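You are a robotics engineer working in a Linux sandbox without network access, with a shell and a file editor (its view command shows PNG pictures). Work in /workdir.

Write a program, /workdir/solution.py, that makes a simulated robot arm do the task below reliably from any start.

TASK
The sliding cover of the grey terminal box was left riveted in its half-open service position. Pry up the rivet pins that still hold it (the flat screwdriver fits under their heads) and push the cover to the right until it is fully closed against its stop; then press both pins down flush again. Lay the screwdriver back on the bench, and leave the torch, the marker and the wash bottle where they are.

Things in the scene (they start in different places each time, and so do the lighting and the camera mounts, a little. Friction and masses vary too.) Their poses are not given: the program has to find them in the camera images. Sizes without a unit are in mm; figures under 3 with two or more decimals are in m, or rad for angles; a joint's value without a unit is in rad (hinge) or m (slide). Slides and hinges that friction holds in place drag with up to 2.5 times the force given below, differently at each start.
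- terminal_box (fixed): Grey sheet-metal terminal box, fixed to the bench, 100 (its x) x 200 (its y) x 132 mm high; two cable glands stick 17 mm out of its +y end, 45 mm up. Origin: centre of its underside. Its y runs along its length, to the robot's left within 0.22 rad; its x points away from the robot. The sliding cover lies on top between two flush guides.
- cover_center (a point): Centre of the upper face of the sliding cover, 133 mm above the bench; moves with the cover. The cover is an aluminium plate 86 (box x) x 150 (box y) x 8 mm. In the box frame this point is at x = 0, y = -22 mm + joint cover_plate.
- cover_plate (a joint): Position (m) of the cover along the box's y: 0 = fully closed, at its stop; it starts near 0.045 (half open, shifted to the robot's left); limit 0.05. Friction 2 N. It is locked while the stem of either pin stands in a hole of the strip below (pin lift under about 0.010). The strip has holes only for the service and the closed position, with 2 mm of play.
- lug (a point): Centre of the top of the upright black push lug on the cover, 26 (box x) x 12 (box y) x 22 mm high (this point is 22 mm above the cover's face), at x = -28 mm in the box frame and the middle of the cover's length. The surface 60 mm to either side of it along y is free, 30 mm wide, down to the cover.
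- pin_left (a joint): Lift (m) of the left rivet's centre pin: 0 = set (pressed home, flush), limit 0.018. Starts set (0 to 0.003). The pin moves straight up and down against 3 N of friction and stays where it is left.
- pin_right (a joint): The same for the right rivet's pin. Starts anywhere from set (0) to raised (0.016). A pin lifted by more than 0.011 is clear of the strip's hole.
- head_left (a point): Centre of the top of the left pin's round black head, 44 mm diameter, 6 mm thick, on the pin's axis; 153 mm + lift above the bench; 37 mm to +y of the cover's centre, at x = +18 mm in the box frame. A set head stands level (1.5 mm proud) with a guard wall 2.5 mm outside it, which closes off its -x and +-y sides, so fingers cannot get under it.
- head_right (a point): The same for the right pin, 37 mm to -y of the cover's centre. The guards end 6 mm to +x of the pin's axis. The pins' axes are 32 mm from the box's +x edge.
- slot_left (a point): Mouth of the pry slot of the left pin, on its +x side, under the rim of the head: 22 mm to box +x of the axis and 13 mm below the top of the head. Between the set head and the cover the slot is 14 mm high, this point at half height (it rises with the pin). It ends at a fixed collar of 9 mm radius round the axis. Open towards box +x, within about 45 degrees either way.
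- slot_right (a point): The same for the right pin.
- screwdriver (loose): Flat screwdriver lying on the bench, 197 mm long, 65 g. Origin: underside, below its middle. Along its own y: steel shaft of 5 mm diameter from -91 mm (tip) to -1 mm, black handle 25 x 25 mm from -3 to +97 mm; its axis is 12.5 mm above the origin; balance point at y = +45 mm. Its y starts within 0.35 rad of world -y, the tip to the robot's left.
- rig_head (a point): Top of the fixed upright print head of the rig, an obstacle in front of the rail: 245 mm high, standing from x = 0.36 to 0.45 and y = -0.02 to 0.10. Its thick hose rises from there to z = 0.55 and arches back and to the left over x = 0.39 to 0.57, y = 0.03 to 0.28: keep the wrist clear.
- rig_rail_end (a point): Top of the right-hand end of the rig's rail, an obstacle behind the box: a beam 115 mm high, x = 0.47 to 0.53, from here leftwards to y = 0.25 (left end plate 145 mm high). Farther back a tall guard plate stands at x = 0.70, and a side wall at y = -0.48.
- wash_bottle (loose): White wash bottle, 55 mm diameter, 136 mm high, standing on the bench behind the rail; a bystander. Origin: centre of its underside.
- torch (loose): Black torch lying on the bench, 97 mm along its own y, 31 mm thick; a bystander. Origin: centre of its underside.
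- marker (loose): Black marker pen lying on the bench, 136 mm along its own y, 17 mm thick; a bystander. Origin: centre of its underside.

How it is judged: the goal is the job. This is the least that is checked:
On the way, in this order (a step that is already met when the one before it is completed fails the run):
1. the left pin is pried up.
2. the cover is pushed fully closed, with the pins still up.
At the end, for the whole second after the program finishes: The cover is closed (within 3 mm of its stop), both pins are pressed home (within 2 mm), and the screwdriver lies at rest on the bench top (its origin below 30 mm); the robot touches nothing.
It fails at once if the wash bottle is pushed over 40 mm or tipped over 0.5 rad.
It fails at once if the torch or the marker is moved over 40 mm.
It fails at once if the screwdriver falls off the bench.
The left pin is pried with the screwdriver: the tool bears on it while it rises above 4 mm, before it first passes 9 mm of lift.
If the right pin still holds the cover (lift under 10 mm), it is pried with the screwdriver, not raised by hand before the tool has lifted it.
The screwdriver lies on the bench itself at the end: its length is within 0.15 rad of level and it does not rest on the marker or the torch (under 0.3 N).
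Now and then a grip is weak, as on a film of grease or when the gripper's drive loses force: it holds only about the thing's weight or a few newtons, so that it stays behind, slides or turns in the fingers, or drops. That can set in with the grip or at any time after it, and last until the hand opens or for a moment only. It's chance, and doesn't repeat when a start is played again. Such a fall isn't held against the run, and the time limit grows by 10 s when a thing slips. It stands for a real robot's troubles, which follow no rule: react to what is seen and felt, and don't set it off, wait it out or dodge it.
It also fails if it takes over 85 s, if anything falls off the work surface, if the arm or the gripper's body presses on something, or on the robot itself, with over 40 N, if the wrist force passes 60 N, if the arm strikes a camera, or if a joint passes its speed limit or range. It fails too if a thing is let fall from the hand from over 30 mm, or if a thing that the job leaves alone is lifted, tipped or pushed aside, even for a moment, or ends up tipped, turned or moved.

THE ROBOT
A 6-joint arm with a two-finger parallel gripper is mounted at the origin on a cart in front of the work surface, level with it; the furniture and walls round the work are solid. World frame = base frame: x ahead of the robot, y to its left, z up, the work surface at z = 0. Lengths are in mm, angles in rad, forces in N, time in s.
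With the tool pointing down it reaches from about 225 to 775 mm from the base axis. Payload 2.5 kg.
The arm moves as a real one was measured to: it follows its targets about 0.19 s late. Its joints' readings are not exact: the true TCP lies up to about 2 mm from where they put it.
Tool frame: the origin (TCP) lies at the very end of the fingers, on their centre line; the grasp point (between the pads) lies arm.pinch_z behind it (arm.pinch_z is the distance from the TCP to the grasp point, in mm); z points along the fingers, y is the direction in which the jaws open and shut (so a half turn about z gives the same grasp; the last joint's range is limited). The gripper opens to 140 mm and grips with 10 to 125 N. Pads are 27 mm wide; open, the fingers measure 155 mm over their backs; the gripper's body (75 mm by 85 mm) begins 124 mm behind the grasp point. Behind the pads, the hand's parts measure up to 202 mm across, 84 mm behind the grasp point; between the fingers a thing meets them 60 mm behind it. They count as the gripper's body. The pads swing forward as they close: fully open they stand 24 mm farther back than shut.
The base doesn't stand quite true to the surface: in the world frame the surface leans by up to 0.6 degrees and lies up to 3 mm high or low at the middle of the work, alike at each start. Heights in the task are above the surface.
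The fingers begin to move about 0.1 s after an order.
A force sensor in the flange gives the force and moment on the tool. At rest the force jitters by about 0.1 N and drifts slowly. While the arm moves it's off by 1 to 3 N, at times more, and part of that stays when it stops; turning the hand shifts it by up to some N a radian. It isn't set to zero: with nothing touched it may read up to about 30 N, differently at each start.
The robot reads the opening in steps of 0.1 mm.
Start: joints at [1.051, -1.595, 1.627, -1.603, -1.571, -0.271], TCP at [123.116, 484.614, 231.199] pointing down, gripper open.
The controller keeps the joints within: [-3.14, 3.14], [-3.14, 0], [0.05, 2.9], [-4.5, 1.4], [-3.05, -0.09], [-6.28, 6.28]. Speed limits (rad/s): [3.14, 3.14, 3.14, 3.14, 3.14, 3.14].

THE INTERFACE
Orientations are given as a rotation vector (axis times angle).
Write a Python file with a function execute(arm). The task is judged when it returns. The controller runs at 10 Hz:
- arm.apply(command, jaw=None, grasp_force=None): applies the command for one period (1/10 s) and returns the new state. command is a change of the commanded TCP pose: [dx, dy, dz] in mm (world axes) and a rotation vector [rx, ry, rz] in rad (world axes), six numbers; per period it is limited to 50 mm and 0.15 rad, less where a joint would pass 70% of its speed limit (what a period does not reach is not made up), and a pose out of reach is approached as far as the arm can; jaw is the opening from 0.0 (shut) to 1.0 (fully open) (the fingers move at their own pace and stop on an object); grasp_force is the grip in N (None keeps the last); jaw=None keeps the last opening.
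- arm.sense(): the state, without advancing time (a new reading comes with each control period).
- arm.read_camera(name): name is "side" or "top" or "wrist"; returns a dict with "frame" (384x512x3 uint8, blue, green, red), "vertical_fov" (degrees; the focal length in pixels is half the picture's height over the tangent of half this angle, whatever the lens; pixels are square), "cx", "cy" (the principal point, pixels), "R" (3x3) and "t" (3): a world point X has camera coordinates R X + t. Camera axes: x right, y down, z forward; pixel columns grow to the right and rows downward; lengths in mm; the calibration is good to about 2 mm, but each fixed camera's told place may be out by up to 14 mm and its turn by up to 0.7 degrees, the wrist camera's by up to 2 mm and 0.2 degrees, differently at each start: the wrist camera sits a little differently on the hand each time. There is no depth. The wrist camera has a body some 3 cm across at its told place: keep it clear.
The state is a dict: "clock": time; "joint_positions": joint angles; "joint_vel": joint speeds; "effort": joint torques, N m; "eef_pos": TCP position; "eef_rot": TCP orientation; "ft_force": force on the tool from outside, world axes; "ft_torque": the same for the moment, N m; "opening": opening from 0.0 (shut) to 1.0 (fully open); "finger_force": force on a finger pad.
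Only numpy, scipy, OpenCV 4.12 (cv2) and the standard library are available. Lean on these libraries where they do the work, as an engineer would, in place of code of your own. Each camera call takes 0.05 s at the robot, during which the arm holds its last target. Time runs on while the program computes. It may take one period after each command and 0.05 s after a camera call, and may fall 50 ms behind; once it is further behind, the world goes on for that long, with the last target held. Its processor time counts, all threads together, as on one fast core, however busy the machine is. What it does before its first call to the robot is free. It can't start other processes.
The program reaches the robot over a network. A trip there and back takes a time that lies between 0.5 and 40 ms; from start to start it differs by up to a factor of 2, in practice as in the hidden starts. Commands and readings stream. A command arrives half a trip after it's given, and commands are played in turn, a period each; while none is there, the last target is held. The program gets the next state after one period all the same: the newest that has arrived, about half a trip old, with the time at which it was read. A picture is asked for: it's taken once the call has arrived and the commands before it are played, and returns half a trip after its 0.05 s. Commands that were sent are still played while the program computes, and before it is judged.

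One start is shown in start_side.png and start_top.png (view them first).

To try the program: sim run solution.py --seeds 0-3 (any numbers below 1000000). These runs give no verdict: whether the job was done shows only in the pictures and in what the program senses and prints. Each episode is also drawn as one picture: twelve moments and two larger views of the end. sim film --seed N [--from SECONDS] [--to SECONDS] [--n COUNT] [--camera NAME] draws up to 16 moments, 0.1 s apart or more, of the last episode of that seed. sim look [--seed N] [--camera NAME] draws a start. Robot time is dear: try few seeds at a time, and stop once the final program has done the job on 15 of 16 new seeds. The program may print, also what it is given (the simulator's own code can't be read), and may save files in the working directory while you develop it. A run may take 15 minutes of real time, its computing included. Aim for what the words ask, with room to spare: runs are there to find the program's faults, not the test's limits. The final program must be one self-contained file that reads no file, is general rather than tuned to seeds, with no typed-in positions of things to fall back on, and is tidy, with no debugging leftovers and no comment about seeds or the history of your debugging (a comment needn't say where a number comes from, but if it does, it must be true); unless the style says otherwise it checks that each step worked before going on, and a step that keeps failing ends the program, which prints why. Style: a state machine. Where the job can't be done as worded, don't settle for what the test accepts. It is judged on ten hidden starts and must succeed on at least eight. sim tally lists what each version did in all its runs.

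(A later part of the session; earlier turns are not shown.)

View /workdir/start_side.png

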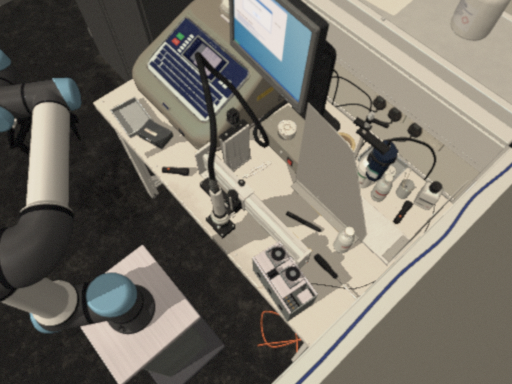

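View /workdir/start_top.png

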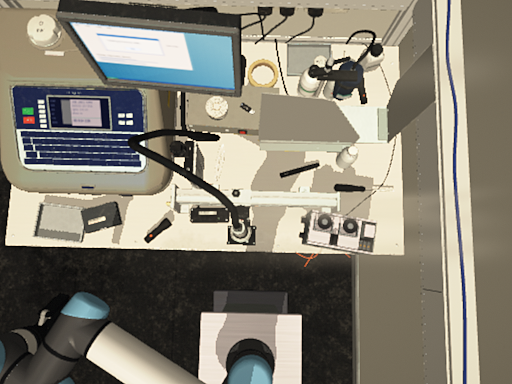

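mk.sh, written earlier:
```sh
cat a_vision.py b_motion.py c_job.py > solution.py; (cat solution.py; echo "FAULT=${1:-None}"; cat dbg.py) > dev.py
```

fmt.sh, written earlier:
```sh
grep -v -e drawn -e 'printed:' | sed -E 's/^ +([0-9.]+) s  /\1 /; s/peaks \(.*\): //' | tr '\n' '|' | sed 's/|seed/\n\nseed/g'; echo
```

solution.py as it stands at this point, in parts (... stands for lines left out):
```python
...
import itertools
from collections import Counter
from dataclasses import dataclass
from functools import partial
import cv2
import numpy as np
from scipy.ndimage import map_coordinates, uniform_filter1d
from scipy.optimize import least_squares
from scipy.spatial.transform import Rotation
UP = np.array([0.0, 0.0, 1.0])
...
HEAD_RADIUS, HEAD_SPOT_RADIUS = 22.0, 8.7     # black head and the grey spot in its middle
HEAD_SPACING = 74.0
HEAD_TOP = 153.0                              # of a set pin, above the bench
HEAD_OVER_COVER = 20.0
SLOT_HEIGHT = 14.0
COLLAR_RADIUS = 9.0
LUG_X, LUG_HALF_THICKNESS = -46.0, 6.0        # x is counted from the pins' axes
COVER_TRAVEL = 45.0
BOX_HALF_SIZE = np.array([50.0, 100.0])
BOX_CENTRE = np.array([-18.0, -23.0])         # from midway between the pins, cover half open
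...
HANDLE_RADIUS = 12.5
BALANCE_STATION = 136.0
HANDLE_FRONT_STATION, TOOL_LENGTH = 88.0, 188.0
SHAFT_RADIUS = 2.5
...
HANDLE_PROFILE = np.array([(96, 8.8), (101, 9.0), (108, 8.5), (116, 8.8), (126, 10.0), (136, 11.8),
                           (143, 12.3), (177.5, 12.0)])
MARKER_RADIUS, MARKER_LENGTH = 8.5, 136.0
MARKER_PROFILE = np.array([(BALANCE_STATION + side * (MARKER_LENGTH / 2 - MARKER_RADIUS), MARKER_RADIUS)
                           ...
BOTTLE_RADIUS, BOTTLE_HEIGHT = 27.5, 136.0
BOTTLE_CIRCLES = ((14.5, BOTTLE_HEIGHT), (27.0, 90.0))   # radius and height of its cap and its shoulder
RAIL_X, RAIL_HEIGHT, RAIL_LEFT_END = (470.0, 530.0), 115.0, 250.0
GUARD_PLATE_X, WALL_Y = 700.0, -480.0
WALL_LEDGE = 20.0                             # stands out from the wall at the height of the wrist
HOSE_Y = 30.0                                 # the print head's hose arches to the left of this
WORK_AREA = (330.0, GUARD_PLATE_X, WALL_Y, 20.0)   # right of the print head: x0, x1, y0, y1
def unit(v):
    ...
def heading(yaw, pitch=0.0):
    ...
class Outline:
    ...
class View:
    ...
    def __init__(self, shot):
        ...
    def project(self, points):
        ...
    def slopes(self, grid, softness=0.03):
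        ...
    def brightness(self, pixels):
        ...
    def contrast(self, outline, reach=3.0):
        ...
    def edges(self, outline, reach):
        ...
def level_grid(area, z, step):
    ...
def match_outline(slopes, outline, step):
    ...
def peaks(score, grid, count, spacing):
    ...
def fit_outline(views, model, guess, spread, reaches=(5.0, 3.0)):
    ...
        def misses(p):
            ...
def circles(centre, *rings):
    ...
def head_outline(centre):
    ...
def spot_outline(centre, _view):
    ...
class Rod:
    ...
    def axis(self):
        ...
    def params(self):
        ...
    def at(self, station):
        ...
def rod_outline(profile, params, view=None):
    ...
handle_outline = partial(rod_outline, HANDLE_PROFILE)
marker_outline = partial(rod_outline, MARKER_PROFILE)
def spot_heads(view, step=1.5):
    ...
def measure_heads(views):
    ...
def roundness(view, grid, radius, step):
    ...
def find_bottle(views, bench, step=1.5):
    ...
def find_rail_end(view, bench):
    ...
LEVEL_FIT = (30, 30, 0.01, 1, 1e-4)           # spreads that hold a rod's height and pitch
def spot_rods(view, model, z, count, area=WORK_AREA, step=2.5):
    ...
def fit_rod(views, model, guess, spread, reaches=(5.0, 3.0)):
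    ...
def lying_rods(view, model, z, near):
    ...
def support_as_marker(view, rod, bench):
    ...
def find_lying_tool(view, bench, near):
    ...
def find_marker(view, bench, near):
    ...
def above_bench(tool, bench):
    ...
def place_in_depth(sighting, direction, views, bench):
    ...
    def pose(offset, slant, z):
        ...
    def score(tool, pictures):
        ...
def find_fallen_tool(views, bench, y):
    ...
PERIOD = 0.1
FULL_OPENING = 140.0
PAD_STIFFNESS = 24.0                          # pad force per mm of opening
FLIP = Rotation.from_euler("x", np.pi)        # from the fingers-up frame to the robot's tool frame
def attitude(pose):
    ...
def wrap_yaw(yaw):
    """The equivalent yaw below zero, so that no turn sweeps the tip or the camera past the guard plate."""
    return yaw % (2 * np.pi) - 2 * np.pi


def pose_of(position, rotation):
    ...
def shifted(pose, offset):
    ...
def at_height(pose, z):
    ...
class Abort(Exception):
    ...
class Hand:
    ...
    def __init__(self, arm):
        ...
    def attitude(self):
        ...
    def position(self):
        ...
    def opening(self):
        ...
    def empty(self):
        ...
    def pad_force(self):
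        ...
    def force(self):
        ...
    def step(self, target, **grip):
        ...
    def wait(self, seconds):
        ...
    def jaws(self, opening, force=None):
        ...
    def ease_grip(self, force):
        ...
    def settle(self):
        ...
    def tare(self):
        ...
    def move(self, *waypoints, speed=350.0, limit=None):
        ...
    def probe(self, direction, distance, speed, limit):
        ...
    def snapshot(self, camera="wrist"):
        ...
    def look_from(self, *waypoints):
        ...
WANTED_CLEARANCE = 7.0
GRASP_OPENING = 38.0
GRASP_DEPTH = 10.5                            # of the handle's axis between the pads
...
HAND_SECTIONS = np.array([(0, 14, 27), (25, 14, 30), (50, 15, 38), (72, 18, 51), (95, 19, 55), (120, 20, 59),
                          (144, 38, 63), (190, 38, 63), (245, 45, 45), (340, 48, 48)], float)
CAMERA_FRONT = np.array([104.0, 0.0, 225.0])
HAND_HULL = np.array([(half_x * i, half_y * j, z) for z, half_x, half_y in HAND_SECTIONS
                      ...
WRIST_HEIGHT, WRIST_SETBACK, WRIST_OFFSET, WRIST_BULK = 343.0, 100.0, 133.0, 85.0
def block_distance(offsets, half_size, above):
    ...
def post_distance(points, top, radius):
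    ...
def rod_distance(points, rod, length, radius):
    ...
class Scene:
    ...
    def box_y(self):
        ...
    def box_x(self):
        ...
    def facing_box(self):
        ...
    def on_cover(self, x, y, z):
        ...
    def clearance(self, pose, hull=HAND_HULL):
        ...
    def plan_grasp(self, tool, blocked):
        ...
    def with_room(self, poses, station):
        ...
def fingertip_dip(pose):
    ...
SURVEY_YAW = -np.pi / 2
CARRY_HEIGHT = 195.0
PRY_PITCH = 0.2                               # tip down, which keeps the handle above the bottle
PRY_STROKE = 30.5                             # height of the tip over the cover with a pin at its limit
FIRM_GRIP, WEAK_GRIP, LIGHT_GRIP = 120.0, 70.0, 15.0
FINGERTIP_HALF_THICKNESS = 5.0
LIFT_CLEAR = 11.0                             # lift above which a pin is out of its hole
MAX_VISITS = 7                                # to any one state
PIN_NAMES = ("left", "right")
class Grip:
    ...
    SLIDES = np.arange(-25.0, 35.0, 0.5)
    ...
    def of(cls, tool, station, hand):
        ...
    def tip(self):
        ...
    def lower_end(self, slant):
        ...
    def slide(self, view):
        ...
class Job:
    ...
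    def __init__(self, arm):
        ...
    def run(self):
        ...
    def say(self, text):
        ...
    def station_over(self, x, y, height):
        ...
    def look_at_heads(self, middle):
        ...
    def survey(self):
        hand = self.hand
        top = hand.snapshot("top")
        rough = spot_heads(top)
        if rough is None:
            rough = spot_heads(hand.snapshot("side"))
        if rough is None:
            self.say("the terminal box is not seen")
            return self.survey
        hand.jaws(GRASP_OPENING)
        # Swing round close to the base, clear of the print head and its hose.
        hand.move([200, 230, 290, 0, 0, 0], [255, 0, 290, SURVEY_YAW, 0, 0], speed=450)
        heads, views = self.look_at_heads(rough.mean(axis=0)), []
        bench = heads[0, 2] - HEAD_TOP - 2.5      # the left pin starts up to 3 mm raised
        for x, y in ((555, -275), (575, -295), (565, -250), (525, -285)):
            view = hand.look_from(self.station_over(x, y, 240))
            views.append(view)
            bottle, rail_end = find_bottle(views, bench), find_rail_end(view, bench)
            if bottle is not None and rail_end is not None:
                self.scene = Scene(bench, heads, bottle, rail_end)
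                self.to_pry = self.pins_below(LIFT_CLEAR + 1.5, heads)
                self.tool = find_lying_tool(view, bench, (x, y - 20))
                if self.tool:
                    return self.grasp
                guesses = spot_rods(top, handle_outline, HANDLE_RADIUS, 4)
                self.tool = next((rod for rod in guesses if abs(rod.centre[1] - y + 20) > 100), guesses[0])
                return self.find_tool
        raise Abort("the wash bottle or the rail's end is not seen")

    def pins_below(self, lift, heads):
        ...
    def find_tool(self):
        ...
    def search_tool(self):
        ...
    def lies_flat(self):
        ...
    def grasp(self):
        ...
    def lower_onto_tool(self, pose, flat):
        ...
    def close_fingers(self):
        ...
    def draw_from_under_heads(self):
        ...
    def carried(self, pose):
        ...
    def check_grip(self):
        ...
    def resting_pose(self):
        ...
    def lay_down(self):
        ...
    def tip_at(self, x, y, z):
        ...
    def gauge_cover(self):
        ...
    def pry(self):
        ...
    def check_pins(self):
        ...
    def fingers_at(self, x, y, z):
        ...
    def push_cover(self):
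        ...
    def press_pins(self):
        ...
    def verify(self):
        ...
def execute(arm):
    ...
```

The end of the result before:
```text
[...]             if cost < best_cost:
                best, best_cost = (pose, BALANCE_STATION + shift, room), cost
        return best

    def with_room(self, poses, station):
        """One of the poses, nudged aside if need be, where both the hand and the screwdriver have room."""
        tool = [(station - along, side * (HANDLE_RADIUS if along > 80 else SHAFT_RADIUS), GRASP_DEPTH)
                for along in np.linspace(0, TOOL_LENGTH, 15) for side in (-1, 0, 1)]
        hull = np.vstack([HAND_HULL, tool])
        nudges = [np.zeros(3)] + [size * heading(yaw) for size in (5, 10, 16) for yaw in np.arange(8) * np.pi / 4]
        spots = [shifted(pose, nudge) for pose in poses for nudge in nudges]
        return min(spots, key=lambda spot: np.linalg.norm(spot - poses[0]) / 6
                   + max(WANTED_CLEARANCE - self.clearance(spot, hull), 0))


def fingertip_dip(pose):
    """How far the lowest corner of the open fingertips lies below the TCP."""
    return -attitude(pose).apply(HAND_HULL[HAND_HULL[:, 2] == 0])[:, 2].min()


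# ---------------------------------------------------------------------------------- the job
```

```bash
cd /workdir; sed -i '/^SLOT_HEIGHT/d' a_vision.py; sed -i 's/so that no turn sweeps the tip or the camera past the guard plate/so that the hand turns with its camera side away from the guard plate/' b_motion.py; python3 - <<'E'
s=open('c_job.py').read()
s=s.replace("heads, views = self.look_at_heads(rough.mean(axis=0)), []","heads = self.look_at_heads(rough.mean(axis=0))").replace("        for x, y in ((555, -275)","        views = []\n        for x, y in ((555, -275)")
open('c_job.py','w').write(s)
E
sh mk.sh; awk 'length>120' solution.py; sim run solution.py --seeds 300-315 | tee o3.txt | sh fmt.sh | sed -E 's/\|[0-9.]+ (survey|grasp|close_fingers|gauge_cover|check_pins|push_cover|press_pins|verify)//g'; sim tally
```

```text
seed 300: ran (53.19 s, 0.06 s of it while the program computed)|  {'wrist_N': 20.58, 'joint_speed': 0.44}|15.7 pry|20.0 pry|24.8 lay_down|30.0 find_tool|33.6 heads raised by 15.4 and 15.0|40.2 the cover has moved 44.5 mm|51.8 cover moved 45.1 mm, heads at -2.9 and -3.3 mm from the set left one|51.8 done

seed 301: ran (50.98 s, 0.15 s of it while the program computed)|  {'wrist_N': 18.63, 'joint_speed': 0.44}|15.0 pry|19.3 pry|23.9 lay_down|28.6 find_tool|32.3 heads raised by 16.5 and 15.8|38.6 the cover has moved 43.9 mm|49.6 cover moved 44.4 mm, heads at -1.7 and -2.5 mm from the set left one|49.6 done

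seed 302: ran (53.02 s, 0.26 s of it while the program computed)|  {'wrist_N': 20.42, 'joint_speed': 0.4}|5.9 find_tool|16.1 pry|20.3 pry|25.0 lay_down|30.1 find_tool|33.9 heads raised by 17.0 and 16.4|40.7 the cover has moved 46.4 mm|51.6 cover moved 45.5 mm, heads at -1.7 and -1.8 mm from the set left one|51.6 done

seed 303: ran (52.1 s, 0.07 s of it while the program computed)|  {'wrist_N': 22.68, 'joint_speed': 0.43}|15.5 pry|19.7 pry|24.3 lay_down|29.5 find_tool|33.2 heads raised by 17.2 and 16.8|39.7 the cover has moved 42.8 mm|50.7 cover moved 45.3 mm, heads at -1.1 and -1.3 mm from the set left one|50.7 done

seed 304: ran (50.48 s, 0.19 s of it while the program computed)|  {'wrist_N': 19.97, 'joint_speed': 0.43}|14.7 pry|19.0 pry|23.5 lay_down|28.4 find_tool|32.1 heads raised by 18.0 and 17.7|38.5 the cover has moved 42.0 mm|49.1 cover moved 44.6 mm, heads at -0.2 and -0.7 mm from the set left one|49.1 done

seed 305: ran (50.51 s, 0.07 s of it while the program computed)|  {'wrist_N': 21.48, 'joint_speed': 0.45}|14.8 pry|19.0 pry|23.5 lay_down|28.6 find_tool|32.1 heads raised by 18.0 and 17.4|38.6 the cover has moved 43.6 mm|49.1 cover moved 44.9 mm, heads at -0.4 and -1.1 mm from the set left one|49.1 done

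seed 306: ran (51.75 s, 0.13 s of it while the program computed)|  {'wrist_N': 20.33, 'joint_speed': 0.4}|15.3 pry|19.5 pry|24.2 lay_down|28.9 find_tool|32.6 heads raised by 15.2 and 14.8|39.2 the cover has moved 44.6 mm|50.4 cover moved 44.7 mm, heads at -3.0 and -3.5 mm from the set left one|50.4 done

seed 307: ran (51.85 s, 0.17 s of it while the program computed)|  {'wrist_N': 20.29, 'joint_speed': 0.45}|15.5 pry|19.6 pry|24.3 lay_down|29.3 find_tool|33.1 heads raised by 15.9 and 15.6|39.3 the cover has moved 42.6 mm|50.5 cover moved 44.7 mm, heads at -2.4 and -3.0 mm from the set left one|50.5 done

seed 308: ran (53.05 s, 0.13 s of it while the program computed)|  {'wrist_N': 22.48, 'joint_speed': 0.46}|15.9 pry|20.2 pry|24.7 lay_down|30.1 find_tool|33.8 heads raised by 16.1 and 15.6|40.2 the cover has moved 41.9 mm|51.7 cover moved 45.1 mm, heads at -2.3 and -2.7 mm from the set left one|51.7 done

seed 309: ran (51.85 s, 0.12 s of it while the program computed)|  {'wrist_N': 18.93, 'joint_speed': 0.43}|15.4 pry|19.6 pry|24.1 lay_down|29.3 find_tool|32.9 heads raised by 16.7 and 15.9|39.4 the cover has moved 43.8 mm|50.5 cover moved 45.6 mm, heads at -1.9 and -2.4 mm from the set left one|50.5 done

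seed 310: ran (49.35 s, 0.54 s of it while the program computed)|  {'wrist_N': 24.92, 'joint_speed': 0.39}|6.0 find_tool|16.8 pry|21.1 lay_down|26.1 find_tool|29.9 heads raised by 16.1 and 13.5|36.5 the cover has moved 43.5 mm|48.0 cover moved 45.5 mm, heads at -2.4 and -2.5 mm from the set left one|48.0 done

seed 311: ran (52.13 s, 0.13 s of it while the program computed)|  {'wrist_N': 25.09, 'joint_speed': 0.46}|15.4 pry|19.7 pry|24.2 lay_down|29.2 find_tool|32.9 heads raised by 15.3 and 14.9|39.5 the cover has moved 43.7 mm|50.8 cover moved 45.4 mm, heads at -3.2 and -3.5 mm from the set left one|50.8 done

seed 312: ran (52.39 s, 0.17 s of it while the program computed)|  {'wrist_N': 22.16, 'joint_speed': 0.43}|15.3 pry|19.6 pry|24.3 lay_down|29.6 find_tool|33.2 heads raised by 17.4 and 17.1|39.8 the cover has moved 42.9 mm|51.0 cover moved 44.8 mm, heads at -1.0 and -1.1 mm from the set left one|51.0 done

seed 313: ran (52.27 s, 0.05 s of it while the program computed)|  {'wrist_N': 19.08, 'joint_speed': 0.43}|15.6 pry|19.9 pry|24.5 lay_down|29.6 find_tool|33.2 heads raised by 17.2 and 16.8|39.6 the cover has moved 42.8 mm|50.9 cover moved 45.5 mm, heads at -1.2 and -1.4 mm from the set left one|50.9 done

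seed 314: ran (53.65 s, 0.4 s of it while the program computed)|  {'wrist_N': 22.29, 'joint_speed': 0.39}|5.9 find_tool|16.9 pry|21.1 pry|25.6 lay_down|30.6 find_tool|34.3 heads raised by 15.6 and 15.4|40.7 the cover has moved 43.5 mm|52.3 cover moved 44.9 mm, heads at -2.8 and -3.0 mm from the set left one|52.3 done

seed 315: ran (53.45 s, 0.35 s of it while the program computed)|  {'wrist_N': 25.42, 'joint_speed': 0.38}|5.8 find_tool|16.3 pry|20.6 pry|25.2 lay_down|30.4 find_tool|34.3 heads raised by 17.3 and 16.8|41.0 the cover has moved 44.5 mm|52.1 cover moved 44.8 mm, heads at -1.3 and -1.7 mm from the set left one|52.1 done|16 run|
versions 1-8: 25 runs
version 9, dev.py: 2 runs, on seeds 0,7; peak wrist force 20 N, highest fall 157 mm, largest shift of a thing to be left alone 0 mm
version 10, dev.py: 2 runs, on seeds 10,16; peak wrist force 26 N, highest fall 79 mm, largest shift of a thing to be left alone 84 mm
version 11, dev.py: 2 runs, on seeds 6,12; peak wrist force 24 N, highest fall 44 mm, largest shift of a thing to be left alone 74 mm
version 12, dev.py: 1 runs, on seeds 10; peak wrist force 33 N, highest fall 45 mm, largest shift of a thing to be left alone 23 mm
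version 13, dev.py: 1 runs, on seeds 14; peak wrist force 22 N, highest fall 0 mm, largest shift of a thing to be left alone 0 mm
version 14, dev.py: 3 runs, on seeds 12,14,17; peak wrist force 61 N, highest fall 45 mm, largest shift of a thing to be left alone 215 mm
version 15, solution.py: 8 runs, on seeds 100-107; peak wrist force 24 N, highest fall 0 mm, largest shift of a thing to be left alone 0 mm
version 16, dev.py: 1 runs, on seeds 100; peak wrist force 26 N, highest fall 0 mm, largest shift of a thing to be left alone 0 mm
version 17, dev.py: 3 runs, on seeds 100,203-204; peak wrist force 24 N, highest fall 0 mm, largest shift of a thing to be left alone 0 mm
version 18, solution.py: 16 runs, on seeds 200-215; peak wrist force 28 N, highest fall 0 mm, largest shift of a thing to be left alone 0 mm
version 19, solution.py: 1 runs, on seeds 203; peak wrist force 23 N, highest fall 0 mm, largest shift of a thing to be left alone 0 mm
version 20, solution.py as it stands: 16 runs, on seeds 300-315; peak wrist force 25 N, highest fall 0 mm, largest shift of a thing to be left alone 0 mm
```

```bash
cd /workdir; cp $(ls -t pics/film_*_308.png|head -1) z.png; grep -n -i -E 'seed|debug|pickle|open\(' solution.py; wc -l solution.py; grep -h -c weak o1.txt o2.txt o3.txt
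```

View /workdir/z.png

```text
1021 solution.py
1
3
0
```

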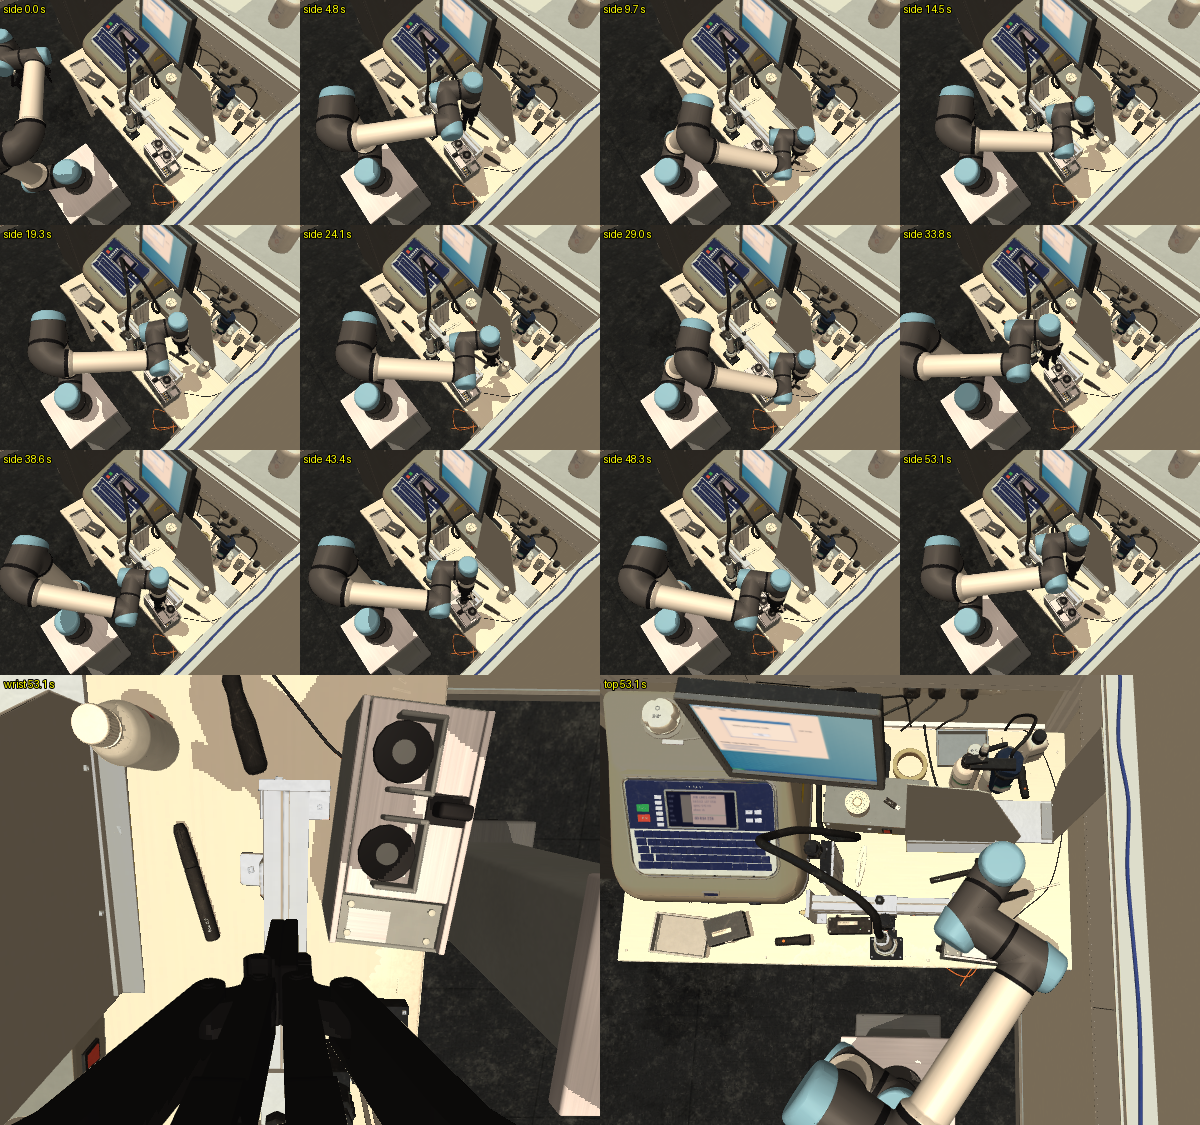

